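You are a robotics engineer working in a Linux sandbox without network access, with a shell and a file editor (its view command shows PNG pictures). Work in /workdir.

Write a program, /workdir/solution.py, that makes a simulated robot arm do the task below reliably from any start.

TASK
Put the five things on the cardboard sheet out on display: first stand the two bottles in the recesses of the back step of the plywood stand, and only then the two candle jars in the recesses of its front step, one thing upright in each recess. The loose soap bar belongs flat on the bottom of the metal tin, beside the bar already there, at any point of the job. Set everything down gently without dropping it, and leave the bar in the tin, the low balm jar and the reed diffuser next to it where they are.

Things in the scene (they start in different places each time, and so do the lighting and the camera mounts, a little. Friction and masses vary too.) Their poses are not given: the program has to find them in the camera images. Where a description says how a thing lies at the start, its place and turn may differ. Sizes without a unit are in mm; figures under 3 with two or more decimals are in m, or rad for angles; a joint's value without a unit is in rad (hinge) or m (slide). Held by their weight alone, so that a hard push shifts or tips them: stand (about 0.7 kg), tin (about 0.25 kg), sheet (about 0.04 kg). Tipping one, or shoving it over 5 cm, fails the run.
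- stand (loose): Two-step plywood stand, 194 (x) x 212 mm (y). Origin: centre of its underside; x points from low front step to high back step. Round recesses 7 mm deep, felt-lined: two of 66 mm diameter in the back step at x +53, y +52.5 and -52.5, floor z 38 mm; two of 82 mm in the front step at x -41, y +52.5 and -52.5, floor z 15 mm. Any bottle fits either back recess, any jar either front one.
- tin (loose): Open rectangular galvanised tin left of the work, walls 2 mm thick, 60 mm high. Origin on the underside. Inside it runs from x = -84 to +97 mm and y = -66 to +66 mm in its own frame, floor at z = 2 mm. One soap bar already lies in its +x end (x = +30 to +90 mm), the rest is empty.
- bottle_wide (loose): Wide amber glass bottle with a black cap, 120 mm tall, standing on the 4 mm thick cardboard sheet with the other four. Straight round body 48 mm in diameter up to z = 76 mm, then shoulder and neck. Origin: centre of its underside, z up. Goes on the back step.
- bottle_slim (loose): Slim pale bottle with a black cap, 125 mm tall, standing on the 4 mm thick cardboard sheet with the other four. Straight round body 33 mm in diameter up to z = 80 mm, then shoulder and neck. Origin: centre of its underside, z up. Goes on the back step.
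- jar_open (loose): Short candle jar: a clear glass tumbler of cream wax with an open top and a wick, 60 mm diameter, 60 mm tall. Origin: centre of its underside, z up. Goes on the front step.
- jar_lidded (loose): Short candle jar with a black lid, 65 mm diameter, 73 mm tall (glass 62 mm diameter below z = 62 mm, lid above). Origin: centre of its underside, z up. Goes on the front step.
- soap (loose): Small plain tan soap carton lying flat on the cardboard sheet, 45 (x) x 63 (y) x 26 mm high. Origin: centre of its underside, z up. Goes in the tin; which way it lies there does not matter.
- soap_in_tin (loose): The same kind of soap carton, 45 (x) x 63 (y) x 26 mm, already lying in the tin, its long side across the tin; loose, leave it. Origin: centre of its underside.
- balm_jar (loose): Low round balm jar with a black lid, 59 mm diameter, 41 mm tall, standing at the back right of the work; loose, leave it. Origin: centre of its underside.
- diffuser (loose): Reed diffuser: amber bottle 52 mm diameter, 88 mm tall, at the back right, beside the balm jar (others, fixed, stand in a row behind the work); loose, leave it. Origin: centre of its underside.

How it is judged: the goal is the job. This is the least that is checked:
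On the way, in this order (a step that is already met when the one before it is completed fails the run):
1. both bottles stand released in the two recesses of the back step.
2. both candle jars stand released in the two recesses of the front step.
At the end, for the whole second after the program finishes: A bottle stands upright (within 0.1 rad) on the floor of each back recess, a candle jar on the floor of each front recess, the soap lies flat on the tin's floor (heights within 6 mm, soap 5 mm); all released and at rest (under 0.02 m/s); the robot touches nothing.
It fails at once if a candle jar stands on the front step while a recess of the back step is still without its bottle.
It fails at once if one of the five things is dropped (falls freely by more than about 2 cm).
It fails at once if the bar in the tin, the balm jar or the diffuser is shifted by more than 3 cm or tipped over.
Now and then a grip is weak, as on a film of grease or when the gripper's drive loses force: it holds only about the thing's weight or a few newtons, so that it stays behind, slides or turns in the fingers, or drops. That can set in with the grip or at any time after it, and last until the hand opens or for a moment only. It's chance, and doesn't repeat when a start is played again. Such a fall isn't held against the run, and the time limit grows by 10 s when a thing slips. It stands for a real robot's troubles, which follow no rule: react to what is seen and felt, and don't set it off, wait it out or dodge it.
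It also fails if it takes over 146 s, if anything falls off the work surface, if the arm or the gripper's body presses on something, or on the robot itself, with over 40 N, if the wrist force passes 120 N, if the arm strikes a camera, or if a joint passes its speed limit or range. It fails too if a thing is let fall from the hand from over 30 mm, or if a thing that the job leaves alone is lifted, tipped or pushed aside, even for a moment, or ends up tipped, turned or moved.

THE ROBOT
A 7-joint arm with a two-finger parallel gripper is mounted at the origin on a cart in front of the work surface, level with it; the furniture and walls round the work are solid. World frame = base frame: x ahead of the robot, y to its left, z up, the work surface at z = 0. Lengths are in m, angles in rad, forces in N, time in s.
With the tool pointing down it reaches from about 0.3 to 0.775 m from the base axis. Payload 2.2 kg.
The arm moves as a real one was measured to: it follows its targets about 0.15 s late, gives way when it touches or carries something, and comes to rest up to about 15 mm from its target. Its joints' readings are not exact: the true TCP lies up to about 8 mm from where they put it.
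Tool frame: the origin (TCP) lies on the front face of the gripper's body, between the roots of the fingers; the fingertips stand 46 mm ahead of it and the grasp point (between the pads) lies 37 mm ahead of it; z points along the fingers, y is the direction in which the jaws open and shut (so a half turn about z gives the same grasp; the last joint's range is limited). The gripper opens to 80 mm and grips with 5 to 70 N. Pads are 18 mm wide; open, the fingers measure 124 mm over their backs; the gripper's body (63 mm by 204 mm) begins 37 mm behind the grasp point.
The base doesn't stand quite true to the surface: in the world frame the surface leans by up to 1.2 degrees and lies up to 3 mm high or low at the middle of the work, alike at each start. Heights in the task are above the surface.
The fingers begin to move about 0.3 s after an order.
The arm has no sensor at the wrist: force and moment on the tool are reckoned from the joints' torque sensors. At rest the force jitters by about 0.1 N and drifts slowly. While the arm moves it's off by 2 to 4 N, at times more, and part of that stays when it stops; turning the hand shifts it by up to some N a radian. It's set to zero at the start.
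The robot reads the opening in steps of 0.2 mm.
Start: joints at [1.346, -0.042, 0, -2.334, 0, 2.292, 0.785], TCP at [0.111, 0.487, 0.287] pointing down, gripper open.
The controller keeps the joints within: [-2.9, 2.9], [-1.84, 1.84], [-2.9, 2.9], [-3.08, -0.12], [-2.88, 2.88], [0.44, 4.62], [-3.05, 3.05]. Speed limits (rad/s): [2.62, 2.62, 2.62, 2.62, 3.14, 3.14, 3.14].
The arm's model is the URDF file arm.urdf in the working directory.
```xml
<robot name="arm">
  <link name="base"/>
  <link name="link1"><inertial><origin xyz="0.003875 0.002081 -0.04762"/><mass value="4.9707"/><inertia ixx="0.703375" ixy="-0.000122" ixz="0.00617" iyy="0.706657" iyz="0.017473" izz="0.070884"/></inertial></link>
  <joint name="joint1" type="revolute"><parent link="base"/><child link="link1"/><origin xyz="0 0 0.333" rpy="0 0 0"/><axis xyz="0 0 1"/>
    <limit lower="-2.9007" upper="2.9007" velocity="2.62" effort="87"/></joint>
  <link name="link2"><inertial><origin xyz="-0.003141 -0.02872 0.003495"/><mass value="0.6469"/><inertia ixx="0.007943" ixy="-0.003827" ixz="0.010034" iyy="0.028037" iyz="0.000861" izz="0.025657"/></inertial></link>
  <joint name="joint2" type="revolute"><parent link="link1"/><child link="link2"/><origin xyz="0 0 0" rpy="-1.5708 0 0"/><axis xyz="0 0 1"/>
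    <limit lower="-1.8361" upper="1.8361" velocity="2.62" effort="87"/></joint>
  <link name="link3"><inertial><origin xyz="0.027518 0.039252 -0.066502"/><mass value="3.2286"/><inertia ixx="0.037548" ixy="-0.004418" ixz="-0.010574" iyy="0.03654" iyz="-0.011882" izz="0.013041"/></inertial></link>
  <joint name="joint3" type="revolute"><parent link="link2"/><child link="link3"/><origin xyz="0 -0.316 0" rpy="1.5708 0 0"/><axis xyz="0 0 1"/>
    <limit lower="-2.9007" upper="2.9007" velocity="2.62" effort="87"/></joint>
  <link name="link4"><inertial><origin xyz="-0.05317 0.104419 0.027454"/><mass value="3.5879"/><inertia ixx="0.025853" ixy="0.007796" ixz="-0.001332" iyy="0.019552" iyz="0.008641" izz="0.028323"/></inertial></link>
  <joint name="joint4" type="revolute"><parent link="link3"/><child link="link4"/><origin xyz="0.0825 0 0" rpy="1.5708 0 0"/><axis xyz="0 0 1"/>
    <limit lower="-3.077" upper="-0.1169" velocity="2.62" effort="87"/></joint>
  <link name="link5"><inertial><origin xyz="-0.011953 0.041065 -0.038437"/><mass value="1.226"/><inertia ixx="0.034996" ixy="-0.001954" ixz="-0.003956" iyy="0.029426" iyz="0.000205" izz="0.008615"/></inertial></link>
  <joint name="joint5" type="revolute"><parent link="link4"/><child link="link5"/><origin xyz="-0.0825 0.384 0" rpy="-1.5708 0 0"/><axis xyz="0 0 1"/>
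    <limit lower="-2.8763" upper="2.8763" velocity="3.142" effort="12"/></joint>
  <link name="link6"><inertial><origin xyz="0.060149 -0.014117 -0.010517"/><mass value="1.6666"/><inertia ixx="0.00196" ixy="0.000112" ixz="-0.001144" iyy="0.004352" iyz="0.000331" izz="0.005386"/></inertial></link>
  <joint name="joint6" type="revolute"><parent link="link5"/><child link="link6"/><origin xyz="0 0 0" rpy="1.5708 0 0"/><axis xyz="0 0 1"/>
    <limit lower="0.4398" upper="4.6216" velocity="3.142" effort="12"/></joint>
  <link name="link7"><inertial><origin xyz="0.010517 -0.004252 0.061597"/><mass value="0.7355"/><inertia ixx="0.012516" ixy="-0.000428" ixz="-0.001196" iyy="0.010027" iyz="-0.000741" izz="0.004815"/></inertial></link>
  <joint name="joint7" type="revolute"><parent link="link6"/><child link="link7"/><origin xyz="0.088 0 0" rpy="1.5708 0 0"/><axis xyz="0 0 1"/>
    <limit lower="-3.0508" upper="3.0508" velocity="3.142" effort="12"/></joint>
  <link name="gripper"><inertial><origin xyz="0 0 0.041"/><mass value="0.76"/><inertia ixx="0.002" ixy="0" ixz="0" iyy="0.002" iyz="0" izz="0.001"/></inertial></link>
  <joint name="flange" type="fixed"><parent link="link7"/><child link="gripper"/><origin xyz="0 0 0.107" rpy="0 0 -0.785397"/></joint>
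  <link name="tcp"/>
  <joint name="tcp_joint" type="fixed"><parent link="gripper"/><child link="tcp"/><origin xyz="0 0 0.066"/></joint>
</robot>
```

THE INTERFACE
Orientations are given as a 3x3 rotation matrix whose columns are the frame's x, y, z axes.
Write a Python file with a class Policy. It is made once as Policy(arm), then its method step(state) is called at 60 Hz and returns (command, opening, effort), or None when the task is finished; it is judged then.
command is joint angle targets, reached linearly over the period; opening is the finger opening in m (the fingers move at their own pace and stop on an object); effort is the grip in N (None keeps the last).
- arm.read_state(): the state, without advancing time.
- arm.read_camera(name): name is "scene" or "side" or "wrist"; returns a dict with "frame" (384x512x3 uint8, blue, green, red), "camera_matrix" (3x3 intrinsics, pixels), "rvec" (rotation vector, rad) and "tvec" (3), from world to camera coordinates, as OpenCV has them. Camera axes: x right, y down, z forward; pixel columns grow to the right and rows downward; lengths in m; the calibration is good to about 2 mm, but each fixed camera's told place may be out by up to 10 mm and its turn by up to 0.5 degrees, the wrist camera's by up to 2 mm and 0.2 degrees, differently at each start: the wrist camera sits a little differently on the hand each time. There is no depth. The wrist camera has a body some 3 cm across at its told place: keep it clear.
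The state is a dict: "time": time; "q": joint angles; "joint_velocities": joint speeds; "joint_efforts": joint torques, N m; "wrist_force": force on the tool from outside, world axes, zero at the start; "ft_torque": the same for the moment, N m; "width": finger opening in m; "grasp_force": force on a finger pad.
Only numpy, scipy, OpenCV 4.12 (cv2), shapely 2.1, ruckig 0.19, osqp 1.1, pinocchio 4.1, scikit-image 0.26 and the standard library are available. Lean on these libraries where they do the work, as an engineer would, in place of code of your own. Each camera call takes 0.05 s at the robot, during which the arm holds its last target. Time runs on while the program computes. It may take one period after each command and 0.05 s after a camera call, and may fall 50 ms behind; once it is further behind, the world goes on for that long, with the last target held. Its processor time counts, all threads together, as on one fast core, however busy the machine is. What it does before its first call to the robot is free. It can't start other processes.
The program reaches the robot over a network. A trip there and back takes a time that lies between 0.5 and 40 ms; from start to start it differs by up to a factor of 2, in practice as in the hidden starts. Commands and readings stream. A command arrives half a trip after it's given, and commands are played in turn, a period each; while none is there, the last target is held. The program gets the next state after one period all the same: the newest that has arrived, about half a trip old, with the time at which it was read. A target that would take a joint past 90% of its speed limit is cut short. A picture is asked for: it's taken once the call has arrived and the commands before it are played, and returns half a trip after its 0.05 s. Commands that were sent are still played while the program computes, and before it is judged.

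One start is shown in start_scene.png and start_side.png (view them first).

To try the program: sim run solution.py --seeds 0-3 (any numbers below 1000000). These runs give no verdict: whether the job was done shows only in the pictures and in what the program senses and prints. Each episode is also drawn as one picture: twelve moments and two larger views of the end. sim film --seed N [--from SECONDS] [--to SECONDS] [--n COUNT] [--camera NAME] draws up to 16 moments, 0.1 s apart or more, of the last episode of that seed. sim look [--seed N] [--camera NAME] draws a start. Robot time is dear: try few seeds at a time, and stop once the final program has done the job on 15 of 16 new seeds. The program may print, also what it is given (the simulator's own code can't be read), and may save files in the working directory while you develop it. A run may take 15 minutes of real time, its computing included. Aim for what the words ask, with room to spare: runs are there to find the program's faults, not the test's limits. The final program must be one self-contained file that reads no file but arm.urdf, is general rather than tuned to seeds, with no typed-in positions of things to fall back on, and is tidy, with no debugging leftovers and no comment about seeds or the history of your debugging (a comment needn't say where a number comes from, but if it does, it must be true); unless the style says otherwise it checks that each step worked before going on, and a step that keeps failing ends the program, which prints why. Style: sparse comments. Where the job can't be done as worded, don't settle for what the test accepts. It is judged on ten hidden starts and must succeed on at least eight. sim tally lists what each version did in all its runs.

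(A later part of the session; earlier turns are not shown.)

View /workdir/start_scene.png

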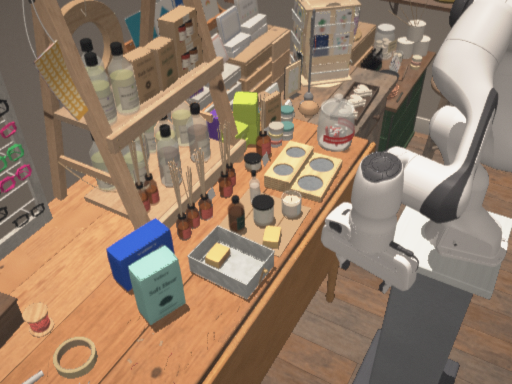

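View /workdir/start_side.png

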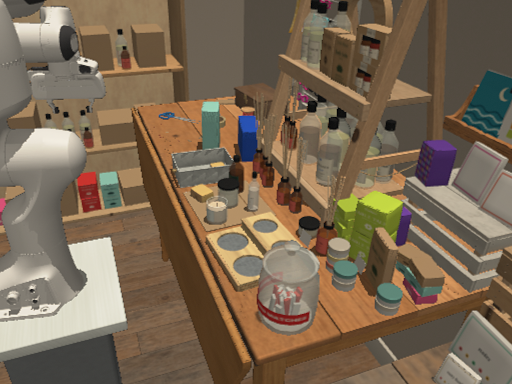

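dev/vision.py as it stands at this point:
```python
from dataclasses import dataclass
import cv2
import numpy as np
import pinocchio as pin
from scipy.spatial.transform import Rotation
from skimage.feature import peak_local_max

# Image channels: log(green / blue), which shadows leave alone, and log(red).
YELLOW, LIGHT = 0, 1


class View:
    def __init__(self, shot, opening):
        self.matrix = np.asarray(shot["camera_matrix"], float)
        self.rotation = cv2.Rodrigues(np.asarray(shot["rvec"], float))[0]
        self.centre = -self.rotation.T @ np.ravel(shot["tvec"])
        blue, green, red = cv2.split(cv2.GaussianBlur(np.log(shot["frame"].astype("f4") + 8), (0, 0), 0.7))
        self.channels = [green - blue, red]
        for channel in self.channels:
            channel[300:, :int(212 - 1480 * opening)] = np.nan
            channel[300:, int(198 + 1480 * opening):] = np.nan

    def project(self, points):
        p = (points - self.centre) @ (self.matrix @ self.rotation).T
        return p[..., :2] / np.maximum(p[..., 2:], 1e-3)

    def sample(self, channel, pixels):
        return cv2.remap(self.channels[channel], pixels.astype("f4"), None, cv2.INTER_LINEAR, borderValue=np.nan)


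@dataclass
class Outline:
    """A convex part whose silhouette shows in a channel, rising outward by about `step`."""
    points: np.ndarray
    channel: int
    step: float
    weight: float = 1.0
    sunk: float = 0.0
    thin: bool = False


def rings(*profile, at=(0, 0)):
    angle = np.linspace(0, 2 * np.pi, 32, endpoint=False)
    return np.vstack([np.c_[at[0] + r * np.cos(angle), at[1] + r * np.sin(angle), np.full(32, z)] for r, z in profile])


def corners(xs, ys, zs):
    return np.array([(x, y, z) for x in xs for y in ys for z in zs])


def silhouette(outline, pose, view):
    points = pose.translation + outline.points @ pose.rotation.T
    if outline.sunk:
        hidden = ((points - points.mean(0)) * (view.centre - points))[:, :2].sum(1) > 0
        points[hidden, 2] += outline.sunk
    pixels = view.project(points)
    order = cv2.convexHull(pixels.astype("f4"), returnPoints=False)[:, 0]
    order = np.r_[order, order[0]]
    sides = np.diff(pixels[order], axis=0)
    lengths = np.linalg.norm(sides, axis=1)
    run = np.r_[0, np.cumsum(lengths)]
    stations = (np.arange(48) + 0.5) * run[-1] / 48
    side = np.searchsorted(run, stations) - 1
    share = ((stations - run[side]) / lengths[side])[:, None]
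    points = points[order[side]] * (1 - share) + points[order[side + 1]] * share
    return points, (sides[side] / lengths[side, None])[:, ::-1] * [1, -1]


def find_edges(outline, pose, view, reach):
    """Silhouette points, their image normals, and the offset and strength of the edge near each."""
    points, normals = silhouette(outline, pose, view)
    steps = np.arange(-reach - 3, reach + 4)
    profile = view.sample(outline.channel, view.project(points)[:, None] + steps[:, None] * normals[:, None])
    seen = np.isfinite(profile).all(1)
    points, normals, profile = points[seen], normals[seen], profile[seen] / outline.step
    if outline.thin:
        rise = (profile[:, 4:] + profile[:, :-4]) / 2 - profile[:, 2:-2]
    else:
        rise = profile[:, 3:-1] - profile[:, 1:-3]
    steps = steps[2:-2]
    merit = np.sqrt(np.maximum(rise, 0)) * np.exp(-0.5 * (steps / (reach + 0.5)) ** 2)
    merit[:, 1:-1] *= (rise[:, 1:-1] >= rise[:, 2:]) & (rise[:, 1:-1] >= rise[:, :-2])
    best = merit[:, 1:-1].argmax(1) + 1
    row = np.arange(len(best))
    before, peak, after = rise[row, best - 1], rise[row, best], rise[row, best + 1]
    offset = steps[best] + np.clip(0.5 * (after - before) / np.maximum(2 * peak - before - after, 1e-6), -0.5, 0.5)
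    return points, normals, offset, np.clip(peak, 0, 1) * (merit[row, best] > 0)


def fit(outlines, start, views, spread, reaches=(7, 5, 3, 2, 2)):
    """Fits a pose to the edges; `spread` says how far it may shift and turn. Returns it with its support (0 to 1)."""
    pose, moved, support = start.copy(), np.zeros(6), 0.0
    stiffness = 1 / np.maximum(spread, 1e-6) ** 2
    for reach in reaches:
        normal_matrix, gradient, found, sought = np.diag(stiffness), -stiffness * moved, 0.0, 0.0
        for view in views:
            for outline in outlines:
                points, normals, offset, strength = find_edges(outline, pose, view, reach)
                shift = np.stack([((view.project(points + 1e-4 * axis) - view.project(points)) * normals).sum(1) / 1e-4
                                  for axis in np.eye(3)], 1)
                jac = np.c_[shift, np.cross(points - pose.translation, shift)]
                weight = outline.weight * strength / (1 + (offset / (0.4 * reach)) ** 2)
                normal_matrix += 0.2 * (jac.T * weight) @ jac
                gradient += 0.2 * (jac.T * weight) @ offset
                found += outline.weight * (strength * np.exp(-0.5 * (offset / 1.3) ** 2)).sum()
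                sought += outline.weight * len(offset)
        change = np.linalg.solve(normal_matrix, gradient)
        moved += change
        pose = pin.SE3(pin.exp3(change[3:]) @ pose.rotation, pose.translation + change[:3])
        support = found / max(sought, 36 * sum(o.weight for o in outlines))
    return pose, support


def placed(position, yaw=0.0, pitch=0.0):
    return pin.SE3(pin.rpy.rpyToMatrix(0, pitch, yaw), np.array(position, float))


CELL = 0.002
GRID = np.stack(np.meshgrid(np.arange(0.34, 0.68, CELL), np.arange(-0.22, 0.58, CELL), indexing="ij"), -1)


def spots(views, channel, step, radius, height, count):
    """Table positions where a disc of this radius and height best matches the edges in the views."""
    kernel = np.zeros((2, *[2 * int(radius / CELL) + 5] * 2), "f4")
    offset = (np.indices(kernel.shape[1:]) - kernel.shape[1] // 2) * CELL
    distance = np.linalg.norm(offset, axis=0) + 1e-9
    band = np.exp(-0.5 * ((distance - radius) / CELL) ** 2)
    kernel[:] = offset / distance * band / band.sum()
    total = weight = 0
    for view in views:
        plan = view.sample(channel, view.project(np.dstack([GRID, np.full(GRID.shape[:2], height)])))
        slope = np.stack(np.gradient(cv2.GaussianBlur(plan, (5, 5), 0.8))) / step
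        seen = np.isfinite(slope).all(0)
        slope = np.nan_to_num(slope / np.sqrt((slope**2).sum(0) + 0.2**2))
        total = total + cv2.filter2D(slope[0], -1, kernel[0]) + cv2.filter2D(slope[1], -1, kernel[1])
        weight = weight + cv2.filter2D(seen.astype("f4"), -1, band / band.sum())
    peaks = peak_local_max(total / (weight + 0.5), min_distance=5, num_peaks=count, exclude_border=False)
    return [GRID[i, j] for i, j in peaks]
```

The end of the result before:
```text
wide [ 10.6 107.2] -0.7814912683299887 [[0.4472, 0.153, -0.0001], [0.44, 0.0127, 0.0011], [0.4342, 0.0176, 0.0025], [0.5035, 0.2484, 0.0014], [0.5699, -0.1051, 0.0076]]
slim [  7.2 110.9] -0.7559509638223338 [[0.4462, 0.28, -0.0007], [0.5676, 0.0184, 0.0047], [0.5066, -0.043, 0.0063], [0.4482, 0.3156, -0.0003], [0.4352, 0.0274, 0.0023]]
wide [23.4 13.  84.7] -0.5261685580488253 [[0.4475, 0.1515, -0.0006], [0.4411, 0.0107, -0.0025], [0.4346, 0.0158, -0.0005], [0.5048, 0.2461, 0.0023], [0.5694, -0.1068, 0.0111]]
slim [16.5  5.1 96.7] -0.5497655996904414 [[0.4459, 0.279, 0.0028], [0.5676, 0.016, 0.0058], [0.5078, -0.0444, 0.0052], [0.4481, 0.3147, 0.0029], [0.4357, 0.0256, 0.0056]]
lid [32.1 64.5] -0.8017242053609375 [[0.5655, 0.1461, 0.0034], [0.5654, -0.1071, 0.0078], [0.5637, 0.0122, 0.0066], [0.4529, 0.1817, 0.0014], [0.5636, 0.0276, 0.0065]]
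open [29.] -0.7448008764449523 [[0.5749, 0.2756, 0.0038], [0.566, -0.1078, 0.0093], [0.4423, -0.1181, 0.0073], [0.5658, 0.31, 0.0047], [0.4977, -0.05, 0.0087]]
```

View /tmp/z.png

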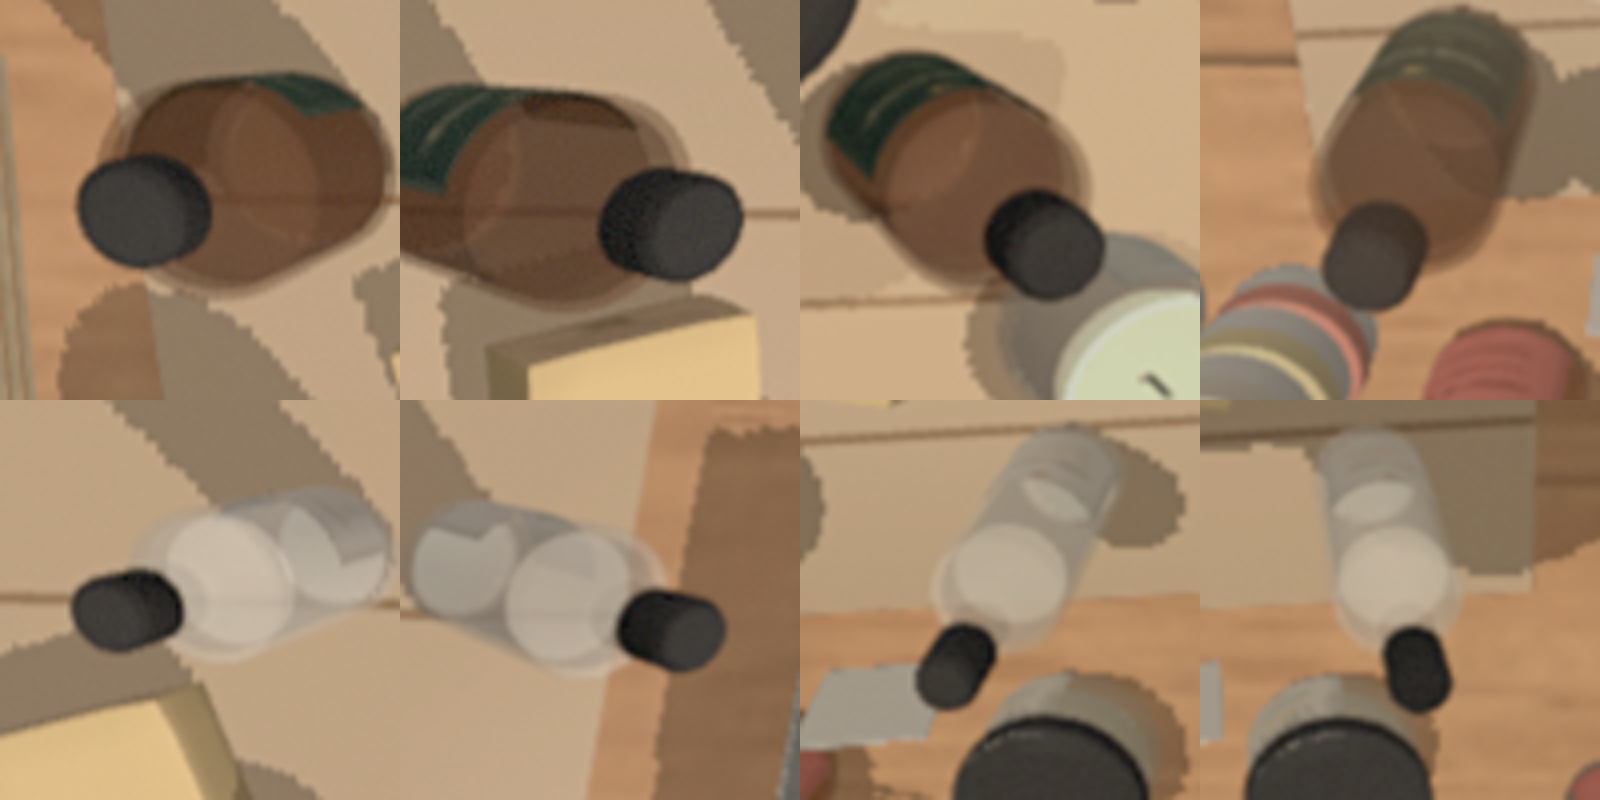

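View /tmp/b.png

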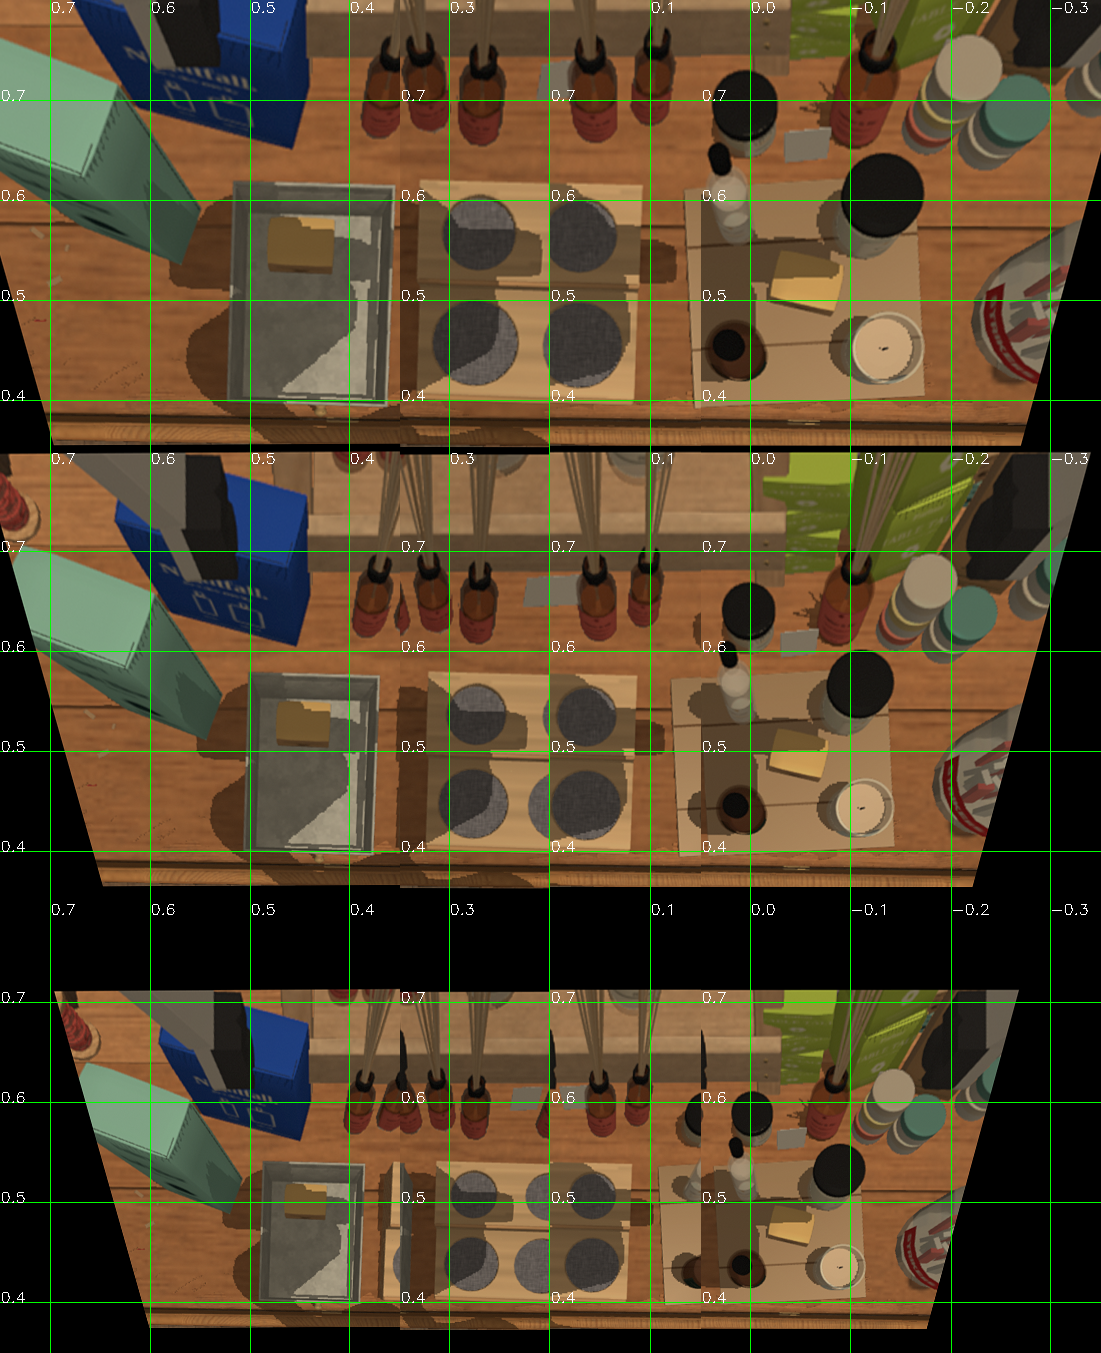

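```bash
cd /workdir; cat > solution.py <<'E'
"""Stands two bottles, then two candle jars, in a display stand and lays a soap bar in a tin."""
from collections import deque
from dataclasses import dataclass, replace
from functools import cache

import cv2
import numpy as np
import pinocchio as pin
import ruckig
import shapely
from skimage.feature import peak_local_max

DT = 1 / 60


# ---------------------------------------------------------------- vision

# Image channels: log(green / blue), which shadows leave alone, and log(red).
YELLOW, LIGHT = 0, 1
CELL = 0.002
GRID = np.stack(np.meshgrid(np.arange(0.34, 0.68, CELL), np.arange(-0.22, 0.58, CELL), indexing="ij"), -1)


class View:
    """A wrist camera picture with the fingers masked out."""

    def __init__(self, shot, opening):
        self.matrix = np.asarray(shot["camera_matrix"], float)
        self.rotation = cv2.Rodrigues(np.asarray(shot["rvec"], float))[0]
        self.centre = -self.rotation.T @ np.ravel(shot["tvec"])
        blue, green, red = cv2.split(cv2.GaussianBlur(np.log(shot["frame"].astype("f4") + 8), (0, 0), 0.7))
        self.channels = [green - blue, red]
        for channel in self.channels:
            channel[300:, :int(212 - 1480 * opening)] = np.nan
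            channel[300:, int(198 + 1480 * opening):] = np.nan

    def project(self, points):
        p = (points - self.centre) @ (self.matrix @ self.rotation).T
        return p[..., :2] / np.maximum(p[..., 2:], 1e-3)

    def sample(self, channel, pixels):
        return cv2.remap(self.channels[channel], pixels.astype("f4"), None, cv2.INTER_LINEAR, borderValue=np.nan)


@dataclass
class Outline:
    """A convex part whose silhouette shows in a channel, which rises outward by about `step`."""
    points: np.ndarray
    channel: int
    step: float
    weight: float = 1.0
    sunk: float = 0.0
    thin: bool = False


def rings(*profile, at=(0, 0)):
    angle = np.linspace(0, 2 * np.pi, 32, endpoint=False)
    return np.vstack([np.c_[at[0] + r * np.cos(angle), at[1] + r * np.sin(angle), np.full(32, z)] for r, z in profile])


def corners(xs, ys, zs):
    return np.array([(x, y, z) for x in xs for y in ys for z in zs])


def placed(position, yaw=0.0, pitch=0.0):
    return pin.SE3(pin.rpy.rpyToMatrix(0, pitch, yaw), np.array(position, float))


def moved(pose, points):
    return pose.translation + points @ pose.rotation.T


def heading(pose):
    return np.arctan2(pose.rotation[1, 0], pose.rotation[0, 0])


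def silhouette(outline, pose, view):
    points = moved(pose, outline.points)
    if outline.sunk:
        hidden = ((points - points.mean(0)) * (view.centre - points))[:, :2].sum(1) > 0
        points[hidden, 2] += outline.sunk
    pixels = view.project(points)
    order = cv2.convexHull(pixels.astype("f4"), returnPoints=False)[:, 0]
    order = np.r_[order, order[0]]
    sides = np.diff(pixels[order], axis=0)
    lengths = np.linalg.norm(sides, axis=1)
    run = np.r_[0, np.cumsum(lengths)]
    stations = (np.arange(48) + 0.5) * run[-1] / 48
    side = np.searchsorted(run, stations) - 1
    share = ((stations - run[side]) / lengths[side])[:, None]
    points = points[order[side]] * (1 - share) + points[order[side + 1]] * share
    return points, (sides[side] / lengths[side, None])[:, ::-1] * [1, -1]


def find_edges(outline, pose, view, reach):
    """Silhouette points, their image normals, and the offset and strength of the edge near each."""
    points, normals = silhouette(outline, pose, view)
    steps = np.arange(-reach - 3, reach + 4)
    profile = view.sample(outline.channel, view.project(points)[:, None] + steps[:, None] * normals[:, None])
    seen = np.isfinite(profile).all(1)
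    points, normals, profile = points[seen], normals[seen], profile[seen] / outline.step
    if outline.thin:
        rise = (profile[:, 4:] + profile[:, :-4]) / 2 - profile[:, 2:-2]
    else:
        rise = profile[:, 3:-1] - profile[:, 1:-3]
    steps = steps[2:-2]
    merit = np.sqrt(np.maximum(rise, 0)) * np.exp(-0.5 * (steps / (reach + 0.5)) ** 2)
    merit[:, 1:-1] *= (rise[:, 1:-1] >= rise[:, 2:]) & (rise[:, 1:-1] >= rise[:, :-2])
    best = merit[:, 1:-1].argmax(1) + 1
    row = np.arange(len(best))
    before, peak, after = rise[row, best - 1], rise[row, best], rise[row, best + 1]
    offset = steps[best] + np.clip(0.5 * (after - before) / np.maximum(2 * peak - before - after, 1e-6), -0.5, 0.5)
    return points, normals, offset, np.clip(peak, 0, 1) * (merit[row, best] > 0)


def fit(outlines, start, views, spread, reaches=(7, 5, 3, 2, 2)):
    """Fits a pose to the edges; `spread` says how far it may shift and turn. Returns it with its support, 0 to 1."""
    pose, drift, support = start.copy(), np.zeros(6), 0.0
    stiffness = 1 / np.maximum(spread, 1e-6) ** 2
    for reach in reaches:
        information, gradient, found, sought = np.diag(stiffness), -stiffness * drift, 0.0, 0.0
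        for view in views:
            for outline in outlines:
                points, normals, offset, strength = find_edges(outline, pose, view, reach)
                nudged = view.project(points[:, None] + 1e-4 * np.eye(3)) - view.project(points)[:, None]
                shift = (nudged * normals[:, None]).sum(2) / 1e-4
                jac = np.c_[shift, np.cross(points - pose.translation, shift)]
                weight = 0.2 * outline.weight * strength / (1 + (offset / (0.4 * reach)) ** 2)
                information += (jac.T * weight) @ jac
                gradient += (jac.T * weight) @ offset
                found += outline.weight * (strength * np.exp(-0.5 * (offset / 1.5) ** 2)).sum()
                sought += outline.weight * len(offset)
        change = np.linalg.solve(information, gradient)
        drift += change
        pose = pin.SE3(pin.exp3(change[3:]) @ pose.rotation, pose.translation + change[:3])
        support = found / max(sought, 36 * sum(outline.weight for outline in outlines))
    return pose, support


def spots(views, channel, step, radius, height, count):
    """Places on the table where a level disc of this radius and height best matches the edges."""
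    size = 2 * int(radius / CELL) + 5
    offset = (np.indices((size, size)) - size // 2) * CELL
    distance = np.linalg.norm(offset, axis=0) + 1e-9
    band = np.exp(-0.5 * ((distance - radius) / CELL) ** 2)
    band /= band.sum()
    total = weight = 0
    for view in views:
        plan = view.sample(channel, view.project(np.dstack([GRID, np.full(GRID.shape[:2], height)])))
        slope = np.stack(np.gradient(cv2.GaussianBlur(plan, (5, 5), 0.8))) / step
        seen = np.isfinite(slope).all(0)
        slope = np.nan_to_num(slope / np.sqrt((slope**2).sum(0) + 0.2**2))
        total = total + sum(cv2.filter2D(s, -1, o / distance * band) for s, o in zip(slope, offset))
        weight = weight + cv2.filter2D(seen.astype("f4"), -1, band)
    peaks = peak_local_max(total / (weight + 0.5), min_distance=5, num_peaks=count, exclude_border=False)
    return [GRID[i, j] for i, j in peaks]


# ---------------------------------------------------------------- the things

@dataclass(eq=False)
class Thing:
    name: str
    goals: tuple
    hull: np.ndarray
    outlines: list
    mark: tuple       # channel, step, radius and height of the disc it is first spotted by
    widths: tuple     # where it is gripped
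    hold: float       # TCP above its underside when gripped


BACK, FRONT, IN_TIN = ("back left", "back right"), ("front left", "front right"), ("tin",)
RECESSES = {"back left": (0.053, 0.0525, 0.038), "back right": (0.053, -0.0525, 0.038),
            "front left": (-0.041, 0.0525, 0.015), "front right": (-0.041, -0.0525, 0.015)}
STAND = [Outline(rings((0.033 if name in BACK else 0.041, z), at=(x, y)), YELLOW, 0.15, sunk=0.007)
         for name, (x, y, z) in RECESSES.items()]
STEPS = [corners((-0.097, 0.009), (-0.106, 0.106), (0, 0.022)), corners((0.009, 0.097), (-0.106, 0.106), (0, 0.045))]
TIN = [Outline(corners((-0.086, 0.099), (-0.068, 0.068), (0, 0.06)), YELLOW, 0.12)]
TIN_PARTS = [corners(xs, ys, (0, top)) for xs, ys, top in (
    ((-0.086, -0.084), (-0.068, 0.068), 0.06), ((0.097, 0.099), (-0.068, 0.068), 0.06),
    ((-0.086, 0.099), (-0.068, -0.066), 0.06), ((-0.086, 0.099), (0.066, 0.068), 0.06),
    ((0.03, 0.09), (-0.05, 0.05), 0.028))]
TIN_FLOOR, SHEET = 0.002, 0.004
CARTON = corners((-0.0225, 0.0225), (-0.0315, 0.0315), (0, 0.026))

WIDE = Thing("wide bottle", BACK, rings((0.024, 0), (0.024, 0.076), (0.011, 0.12)),
             [Outline(rings((0.0106, 0.107), (0.0106, 0.12)), LIGHT, 0.3),
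              Outline(rings((0.0235, 0.01), (0.0235, 0.076), (0.012, 0.087)), LIGHT, 0.3, 0.3)],
             (LIGHT, 0.5, 0.0115, 0.114), (0.022,), 0.149)
SLIM = Thing("slim bottle", BACK, rings((0.0165, 0), (0.0165, 0.08), (0.0075, 0.125)),
             [Outline(rings((0.0072, 0.111), (0.0072, 0.125)), LIGHT, 0.4),
              Outline(rings((0.0165, 0.005), (0.0165, 0.08), (0.008, 0.097)), YELLOW, 0.04, 0.3)],
             (LIGHT, 0.5, 0.008, 0.118), (0.015,), 0.153)
OPEN_JAR = Thing("open jar", FRONT, rings((0.03, 0), (0.03, 0.06)),
                 [Outline(rings((0.029, 0.06)), YELLOW, 0.035, thin=True),
                  Outline(rings((0.03, 0.002), (0.03, 0.06)), YELLOW, 0.045, 0.5)],
                 (YELLOW, 0.1, 0.031, 0.058), (0.06,), 0.081)
LIDDED_JAR = Thing("lidded jar", FRONT, rings((0.031, 0), (0.0325, 0.062), (0.0325, 0.073)),
                   [Outline(rings((0.0322, 0.064), (0.0322, 0.073)), LIGHT, 0.4),
                    Outline(rings((0.031, 0.002), (0.0322, 0.064), (0.0322, 0.073)), YELLOW, 0.045, 0.3)],
                   (LIGHT, 0.5, 0.033, 0.069), (0.063,), 0.083)
# The soap is held by its top 9 mm only, so that the gripper's body stays above the tin's rim.
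SOAP = Thing("soap", IN_TIN, CARTON, [Outline(CARTON, YELLOW, -0.08)], (YELLOW, -0.15, 0.028, 0.018),
             (0.045, 0.063), 0.063)
THINGS = (LIDDED_JAR, OPEN_JAR, WIDE, SLIM, SOAP)


def solid(pose, points):
    """A body as the planner sees it: footprint and top."""
    points = moved(pose, points)
    return shapely.convex_hull(shapely.multipoints(points[:, :2])), points[:, 2].max()


# Zones round the work that the hand stays out of: the row behind it and the scenery at both ends.
KEEP_OUT = [(shapely.box(0.652, -0.15, 0.8, 0.41), 0.27),
            (shapely.box(0.63, -0.15, 0.8, 0.07), 0.05),
            (shapely.box(0.62, -0.4, 0.8, -0.15), 0.085),
            (shapely.Point(0.482, -0.275).buffer(0.067), 0.19),
            (shapely.Polygon([(0.535, 0.566), (0.592, 0.548), (0.635, 0.67), (0.575, 0.69)]), 0.17),
            (shapely.Polygon([(0.65, 0.455), (0.71, 0.44), (0.75, 0.6), (0.69, 0.62)]), 0.13)]


class Scene:
    """Where the stand, the tin and the five things are."""

    def __init__(self, views):
        wide_search = dict(views=views, spread=(0.03, 0.03, 0.004, 0, 0, 0.3), reaches=(15, 10, 7, 5, 3, 2, 2))
        self.stand, stand_support = max(
            (fit(STAND, placed([*(spot + (0.041, side)), 0]), **wide_search)
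             for spot in spots(views, YELLOW, 0.2, 0.041, 0.018, 3) for side in (-0.0525, 0.0525)),
            key=lambda result: result[1])
        self.tin, tin_support = max(
            (fit(TIN, placed([*(spot + (shift, 0)), 0]), **wide_search)
             for spot in spots(views, YELLOW, 0.2, 0.072, 0.05, 3) for shift in (-0.025, 0, 0.025)),
            key=lambda result: result[1])
        if min(stand_support, tin_support) < 0.3:
            raise GiveUp("cannot find the stand and the tin")
        self.poses, self.filled = {}, {}
        for thing in THINGS:
            self.find(thing, views)

    def find(self, thing, views):
        found = [fit(thing.outlines, placed([*spot, SHEET], yaw), views, (0.02, 0.02, 0.004, 0, 0, 0.5 * (thing is SOAP)))
                 for spot in spots(views, *thing.mark[:3], thing.mark[3] + SHEET, 6)
                 for yaw in ((0, 0.8, -0.8, 1.57) if thing is SOAP else (0,))]
        found = [(pose, support) for pose, support in found if support > 0.3 and self.vacant(thing, pose)]
        if not found:
            raise GiveUp(f"cannot find the {thing.name}")
        self.poses[thing] = max(found, key=lambda result: result[1])[0]

    def vacant(self, thing, pose):
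        middle = moved(pose, thing.hull).mean(0)
        taken = KEEP_OUT + [solid(self.tin, TIN_PARTS[-1])] + [solid(self.stand, step) for step in STEPS] + [
            solid(at, other.hull) for other, at in self.poses.items() if other is not thing]
        return not any(area.contains(shapely.Point(middle[:2])) for area, _ in taken)

    def seat(self, goal):
        if goal in RECESSES:
            return placed(self.stand.act(np.array(RECESSES[goal])))
        return placed(self.tin.act(np.array([-0.03, 0, TIN_FLOOR])), heading(self.tin))

    def fixtures(self):
        return KEEP_OUT + [solid(self.stand, step) for step in STEPS] + [solid(self.tin, part) for part in TIN_PARTS]

    def obstacles(self, but=None):
        return self.fixtures() + [solid(pose, thing.hull) for thing, pose in self.poses.items() if thing is not but]

    def goal_reached(self, thing):
        pose = self.poses[thing]
        if pose.rotation[2, 2] < np.cos(0.1):
            return None
        if thing is SOAP:
            x, y, z = self.tin.actInv(pose.translation)
            return "tin" if -0.07 < x < 0.02 and abs(y) < 0.05 and abs(z - TIN_FLOOR) < 0.008 else None
        for goal in thing.goals:
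            offset = pose.translation - self.seat(goal).translation
            slack = (0.033 if goal in BACK else 0.041) - thing.hull[0, 0]
            if np.hypot(*offset[:2]) < slack + 0.001 and abs(offset[2]) < 0.008:
                return goal
        return None


# ---------------------------------------------------------------- planning

FINGER_LENGTH = 0.046
AMPLE = 0.016


def hand_parts(opening, load=None):
    """Corner points of the hand's parts in the tool frame; `load` is a held thing's."""
    half = opening / 2
    parts = [corners((-0.0315, 0.0315), (-0.103, 0.103), (0,)),
             rings((0.02, -0.027), at=(0.083, 0.0174))[::4], rings((0.09, -0.085))[::2]]
    for side in (-1, 1):
        parts += [corners((-0.01, 0.01), (side * half, side * (half + 0.014)), (FINGER_LENGTH,)),
                  corners((-0.011, 0.011), (side * half, side * (half + 0.022)), (0.024,))]
    return parts if load is None else parts + [load]


def gaps(poses, parts, obstacles):
    """Level and vertical gaps between parts and obstacles, indexed [pose, part, obstacle]."""
    poses = np.atleast_2d(poses)
    rotations = np.array([tool_rotation(*pose[3:]) for pose in poses])
    areas, tops = np.array([area for area, _ in obstacles]), np.array([top for _, top in obstacles])
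    level, vertical = [], []
    for part in parts:
        points = poses[:, None, :3] + np.einsum("nij,kj->nki", rotations, part)
        footprints = shapely.convex_hull(shapely.linestrings(points[..., :2]))
        level.append(shapely.distance(footprints[:, None], areas))
        vertical.append(points[..., 2].min(1)[:, None] - tops)
    return np.stack(level, 1), np.stack(vertical, 1)


def clearance(poses, parts, obstacles):
    """Room round the hand on its way straight down to each pose; heights are known better, so count for more."""
    level, vertical = gaps(poses, parts, obstacles)
    return np.maximum(level, 3 * vertical).min((1, 2))


def turnable(pose):
    """Whether the last joint has the range for this yaw."""
    return -2.1 < pose[3] - np.arctan2(pose[1], pose[0]) < 3.68


@dataclass
class Grip:
    pose: np.ndarray
    width: float
    room: float
    merit: float

    @property
    def opening(self):
        return min(self.width + 0.025, 0.08)


def best_grip(poses, costs, width, parts, obstacles):
    usable = [turnable(pose) for pose in poses]
    poses, costs = np.array(poses)[usable], np.array(costs)[usable]
    room = clearance(poses, parts, obstacles)
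    merit = np.minimum(room, AMPLE) + 0.05 * np.minimum(room, 2 * AMPLE) - costs - 0.002 * np.abs(poses[:, 3] - np.pi)
    best = merit.argmax()
    return Grip(poses[best], width, room[best], merit[best])


def plan_pick(thing, pose, width, obstacles):
    above = pose.translation + [0, 0, thing.hold]
    if thing is SOAP:
        square = heading(pose) + (np.pi / 2 if width == thing.widths[0] else 0)
        options = [(square % np.pi + half_turn + twist, shift, 0.02 * abs(twist) + 0.2 * abs(shift))
                   for half_turn in (0, np.pi) for twist in (-0.2, -0.1, 0, 0.1, 0.2) for shift in (-0.01, 0, 0.01)]
    else:
        options = [(yaw, 0, 0) for yaw in np.pi + np.arange(-24, 10) * np.pi / 24]
    poses = [np.r_[above + shift * tool_rotation(yaw)[:, 0], yaw, 0] for yaw, shift, _ in options]
    return best_grip(poses, [cost for *_, cost in options], width, hand_parts(min(width + 0.025, 0.08)), obstacles)


def plan_place(thing, seat, width, obstacles):
    """Tool pose for a thing that hangs centred in the hand."""
    above = seat.translation + [0, 0, thing.hold]
    if thing is SOAP:
        options = [(heading(seat) + np.pi + twist, seat.rotation @ [x, y, 0])
                   for twist in (-0.15, 0, 0.15) for x in (-0.012, -0.006, 0, 0.006) for y in (-0.008, -0.004, 0, 0.004)]
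    else:
        options = [(yaw, np.zeros(3)) for yaw in np.pi + np.arange(-12, 10) * np.pi / 24]
    poses = [np.r_[above + shift, yaw, 0] for yaw, shift in options]
    parts = hand_parts(release_opening(thing, width))
    if thing is SOAP:
        along = (sum(thing.widths) - width) / 2
        parts.append(corners((-along, along), (-width / 2, width / 2), (thing.hold,)))
    return best_grip(poses, [0.05 * np.linalg.norm(shift) for _, shift in options], width, parts, obstacles)


def release_opening(thing, width):
    return min(width + (0.01 if thing is SOAP else 0.02), 0.08)


def plan_next(scene):
    """The first move of the order and choice of recesses that leaves the hand the most room."""
    fixtures = scene.fixtures()

    @cache
    def body(thing, goal):
        return solid(scene.seat(goal) if goal else scene.poses[thing], thing.hull)

    def near(others, pose):
        bodies = [(other, goal) for other, goal in others if body(other, goal)[1] > 0.015]
        return frozenset(b for b in bodies if body(*b)[0].distance(shapely.Point(pose.translation[:2])) < 0.135)

    @cache
    def pick(thing, width, others):
        return plan_pick(thing, scene.poses[thing], width, fixtures + [body(*other) for other in others])

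    @cache
    def place(thing, goal, width, others):
        return plan_place(thing, scene.seat(goal), width, fixtures + [body(*other) for other in others])

    @cache
    def search(state):
        waiting = [thing for thing, goal in state if not goal]
        options = []
        for thing in waiting:
            if thing.goals is FRONT and any(other.goals is BACK for other in waiting):
                continue
            others = [entry for entry in state if entry[0] is not thing]
            for goal in (goal for goal in thing.goals if goal not in dict(state).values()):
                rest = search(tuple((other, goal if other is thing else at) for other, at in state))[0]
                for width in thing.widths:
                    grips = (pick(thing, width, near(others, scene.poses[thing])),
                             place(thing, goal, width, near(others, scene.seat(goal))))
                    cost = sum(np.exp(-grip.merit / 0.004) for grip in grips)
                    options.append((cost + rest, thing, goal, *grips))
        return min(options, key=lambda option: option[0], default=(0,))

    return search(tuple((thing, scene.filled.get(thing)) for thing in THINGS))[1:]


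def passing_height(start, end, parts, obstacles):
    """The lowest TCP height at which the hand can go level from one pose to the other."""
    count = int(np.linalg.norm(end[:2] - start[:2]) / 0.015 + abs(end[3] - start[3]) / 0.12) + 2
    poses = np.linspace(start, end, count)
    level, vertical = gaps(poses, parts, obstacles)
    margin = np.minimum(0.012, 0.8 * np.minimum(level[0], level[-1]) + (np.minimum(level[0], level[-1]) == 0))
    return (poses[:, 2, None, None] - vertical)[level < margin].max(initial=0) + 0.015


def plan_carry(start, end, parts, obstacles):
    """Way points of a low route, so that a thing that slips has not far to fall."""
    middle = (start + end) / 2
    routes = [[start, end]] + [[start, np.r_[x, y, middle[2], yaw, 0], end] for x in (0.44, 0.5, 0.555)
                               for y, yaw in ((start[1], start[3]), (middle[1], middle[3]), (end[1], end[3]))]
    options = []
    for route in routes:
        legs = list(zip(route, route[1:]))
        height = max(start[2] + 0.02, end[2] + 0.02, *(passing_height(a, b, parts, obstacles) for a, b in legs))
        length = sum(np.linalg.norm(b[:2] - a[:2]) + 0.04 for a, b in legs)
        options.append((height + 0.2 * length, [at_height(pose, height) for pose in route]))
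    return min(options, key=lambda option: option[0])[1]


def at_height(pose, z):
    return np.r_[pose[:2], z, pose[3:]]


# ---------------------------------------------------------------- the arm

def tool_rotation(yaw, pitch=0.0):
    return pin.rpy.rpyToMatrix(np.pi, pitch, yaw)


def tool_frame(pose):
    return pin.SE3(tool_rotation(*pose[3:]), pose[:3].copy())


E
sed -n '/^class Servo/,$p' dev/motion.py >> solution.py
cat >> solution.py <<'E'


# ---------------------------------------------------------------- the job

class GiveUp(Exception):
    """The job cannot be finished."""


class Setback(Exception):
    """A step failed and may be tried again."""


FAST, CARRY, SLOW, CREEP = 0.35, 0.2, 0.1, 0.02
GRIP_FORCE = 40
SURVEY = [np.array([0.49, y, 0.35, np.pi, 0]) for y in (0.42, 0.27, 0.12, -0.03)]


class Policy:
    def __init__(self, arm):
        self.arm = arm
        self.servo = Servo()
        self.generator = ruckig.Ruckig(5, DT)
        self.path, self.point = ruckig.InputParameter(5), ruckig.OutputParameter(5)
        self.path.synchronization = ruckig.Synchronization.Phase
        self.path.max_acceleration = [0.9, 0.9, 0.9, 3, 2]
        self.path.max_jerk = [5, 5, 5, 15, 10]
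        self.forces = deque(maxlen=30)
        self.state = self.pose = self.scene = None
        self.opening, self.trimming = 0.08, True
        self.held_width = None
        self.job = self.run()

    def step(self, state):
        self.state = state
        self.forces.append(np.array(state["wrist_force"]))
        try:
            next(self.job)
        except StopIteration:
            return None
        return self.servo.command(self.pose, np.array(state["q"]), self.trimming), self.opening, GRIP_FORCE

    def say(self, text):
        print(f"{self.state['time']:6.1f} s  {text}")

    def tcp(self):
        return self.servo.forward(np.array(self.state["q"]))

    def force(self, count=3):
        return np.mean(list(self.forces)[-count:], 0)

    def wait(self, seconds):
        for _ in range(round(seconds / DT)):
            yield

    def move(self, goal, speed, stop=None):
        """Moves in a straight line. Brakes and returns True if `stop` comes true on the way."""
        path, stopped = self.path, False
        path.control_interface = ruckig.ControlInterface.Position
        path.current_position, path.target_position = list(self.pose), list(goal)
        path.max_velocity = [speed] * 3 + [1.3, 0.8]
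        while True:
            if not stopped and stop and stop():
                stopped, path.control_interface = True, ruckig.ControlInterface.Velocity
            result = self.generator.update(path, self.point)
            self.point.pass_to_input(path)
            self.pose = np.array(self.point.new_position)
            yield
            if result != ruckig.Result.Working:
                return stopped

    def travel(self, goal):
        """Takes the empty hand over everything in the way."""
        height = max(self.pose[2], goal[2], passing_height(self.pose, goal, hand_parts(0.08), self.scene.obstacles()) + 0.01)
        if height > self.pose[2] + 1e-3:
            yield from self.move(at_height(self.pose, height), FAST)
        yield from self.move(at_height(goal, height), FAST)
        if height > goal[2] + 1e-3:
            yield from self.descend(goal, CARRY)

    def descend(self, goal, speed):
        rest = self.force(6)[2]
        if (yield from self.move(goal, speed, lambda: self.force()[2] - rest > 7)):
            raise Setback("the hand met something on its way down")

    def look(self):
        yield from self.wait(0.25)
        return View(self.arm.read_camera("wrist"), self.state["width"])

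    def open_to(self, opening):
        self.opening, self.held_width = opening, None
        for _ in range(90):
            if self.state["width"] > opening - 0.002:
                return
            yield
        raise Setback("the fingers did not open")

    def close(self):
        self.opening, self.trimming = 0.0, False
        widths = deque(maxlen=10)
        for tick in range(120):
            yield
            widths.append(self.state["width"])
            if tick > 30 and np.ptp(widths) < 0.0005:
                break
        self.held_width = self.state["width"]

    def lost(self):
        return self.state["width"] < self.held_width - 0.008

    def touch_down(self, lowest):
        """Creeps down until the load is borne from below, then eases off."""
        start = self.state["time"]
        rest = self.force(6)[2]

        def borne():
            nonlocal rest
            if self.state["time"] < start + 0.3:
                rest = min(self.force(6)[2], rest + 1.5)
            return self.force()[2] - rest > 3

        self.trimming = False
        touched = yield from self.move(at_height(self.pose, lowest), CREEP, lambda: borne() or self.lost())
        yield from self.wait(0.15)
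        if not touched and not borne():
            raise Setback("nothing bore the load")
        yield from self.move(at_height(self.pose, max(self.pose[2], self.tcp().translation[2] - 0.001)), CREEP)

    def survey(self, stations):
        views = []
        for station in stations:
            yield from self.move(station, FAST)
            views.append((yield from self.look()))
        return views

    def pick(self, thing, grip):
        scene = self.scene
        self.opening = 0.08
        top = moved(scene.poses[thing], thing.hull)[:, 2].max()
        yield from self.travel(at_height(grip.pose, top + FINGER_LENGTH + 0.04))
        view = yield from self.look()
        pose, support = fit(thing.outlines, scene.poses[thing], [view], (0.005, 0.005, 0.0015, 0, 0, 0.2 * (thing is SOAP)),
                            (12, 8, 5, 3, 2, 2))
        if support < 0.25:
            raise Setback(f"the {thing.name} is not where it was seen")
        scene.poses[thing] = pose
        grip = plan_pick(thing, pose, grip.width, scene.obstacles(but=thing))
        self.opening = grip.opening
        yield from self.move(at_height(grip.pose, top + FINGER_LENGTH + 0.012), SLOW)
        yield from self.wait(0.2)
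        yield from self.descend(grip.pose, SLOW)
        yield from self.wait(0.15)
        in_hand = self.tcp().actInv(pose)
        in_hand.translation = in_hand.translation * [1, 0, 1]
        yield from self.close()
        if abs(self.held_width - grip.width) > 0.006:
            raise Setback(f"the fingers closed to {1000 * self.held_width:.0f} mm on the {thing.name}")
        self.trimming = True
        return in_hand

    def carry(self, thing, goal, in_hand, width):
        scene = self.scene
        obstacles = scene.obstacles(but=thing)
        end = plan_place(thing, scene.seat(goal), width, obstacles).pose
        end[:3] += [0, 0, -thing.hold] - tool_rotation(end[3]) @ in_hand.translation
        route = plan_carry(self.pose, end, hand_parts(width, moved(in_hand, thing.hull)), obstacles)
        for pose in route + [at_height(end, end[2] + 0.012)]:
            if (yield from self.move(pose, CARRY, self.lost)):
                raise Setback(f"the {thing.name} slipped out of the fingers")
        yield from self.touch_down(end[2] - 0.012)
        scene.poses[thing] = self.tcp() * in_hand
        yield from self.open_to(release_opening(thing, width))
        self.trimming = True

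    def check(self, thing):
        scene = self.scene
        top = moved(scene.poses[thing], thing.hull)[:, 2].max()
        yield from self.move(at_height(self.pose, top + FINGER_LENGTH + 0.07), CARRY)
        view = yield from self.look()
        pose, support = fit(thing.outlines, scene.poses[thing], [view], (0.005, 0.005, 0.0015, 0, 0, 0.2 * (thing is SOAP)),
                            (12, 8, 5, 3, 2, 2))
        scene.poses[thing] = pose
        goal = scene.goal_reached(thing)
        if support < 0.25 or not goal:
            raise Setback(f"the {thing.name} is not in its place")
        scene.filled[thing] = goal
        self.say(f"{thing.name}: {goal}")

    def run(self):
        tcp = self.tcp()
        self.pose = np.r_[tcp.translation, heading(tcp), 0]
        try:
            self.scene = Scene((yield from self.survey(SURVEY)))
            while len(self.scene.filled) < len(THINGS):
                thing, goal, grip, _ = plan_next(self.scene)
                in_hand = yield from self.pick(thing, grip)
                yield from self.carry(thing, goal, in_hand, grip.width)
                yield from self.check(thing)
            self.say("done")
        except (GiveUp, Setback) as reason:
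            self.say(f"giving up: {reason}")
E
cat > dev/t3.py <<'E'
import sys; sys.path.insert(0,'.')
from solution import *
import pickle,glob,time
np.set_printoptions(linewidth=200,suppress=True,precision=3)
for f in sorted(glob.glob('data/c2*')):
    sh,log=pickle.load(open(f,'rb')); V=[View(o,.08) for o in sh]
    t=time.time(); sc=Scene(V[:4]); print('scene',round(time.time()-t,2),sc.stand.translation,sc.tin.translation)
    while len(sc.filled)<5:
        t=time.time(); th,goal,g,p=plan_next(sc); t1=time.time()
        ih=tool_frame(g.pose).actInv(sc.poses[th])
        r=plan_carry(g.pose,p.pose,hand_parts(g.width,moved(ih,th.hull)),sc.obstacles(th))
        print(' ',th.name,goal,g.pose,g.width,round(g.room*1000),p.pose,round(p.room*1000),'lift',round((r[0][2]-g.pose[2])*1000),len(r),round(t1-t,2),round(time.time()-t1,2))
        sc.poses[th]=sc.seat(goal); sc.filled[th]=goal
E
python3 dev/t3.py
```

```text
scene 1.31 [ 0.502 -0.048  0.003] [0.537 0.451 0.001]
  wide bottle back right [0.448 0.153 0.148 3.142 0.   ] 0.022 65 [ 0.549 -0.106  0.19   3.403  0.   ] 14 lift 63 2 0.24 0.09
  slim bottle back left [0.447 0.28  0.153 3.142 0.   ] 0.015 115 [ 0.56  -0.001  0.194  3.142  0.   ] 26 lift 63 2 0.12 0.06
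  open jar front left [0.576 0.275 0.084 3.142 0.   ] 0.06 0 [0.467 0.009 0.099 3.142 0.   ] 28 lift 116 2 0.1 0.06
  lidded jar front right [0.567 0.146 0.085 3.142 0.   ] 0.063 0 [ 0.455 -0.096  0.101  2.618  0.   ] 16 lift 115 3 0.04 0.07
  soap tin [0.512 0.208 0.065 1.764 0.   ] 0.045 33 [0.507 0.45  0.066 3.331 0.   ] 15 lift 74 2 0.02 0.06
Traceback (most recent call last):
  File "/workdir/dev/t3.py", line 7, in <module>
    t=time.time(); sc=Scene(V[:4]); print('scene',round(time.time()-t,2),sc.stand.translation,sc.tin.translation)
                      ~~~~~^^^^^^^
  File "/workdir/solution.py", line 240, in __init__
    self.find(thing, views)
    ~~~~~~~~~^^^^^^^^^^^^^^
  File "/workdir/solution.py", line 248, in find
    raise GiveUp(f"cannot find the {thing.name}")
solution.GiveUp: cannot find the open jar
```

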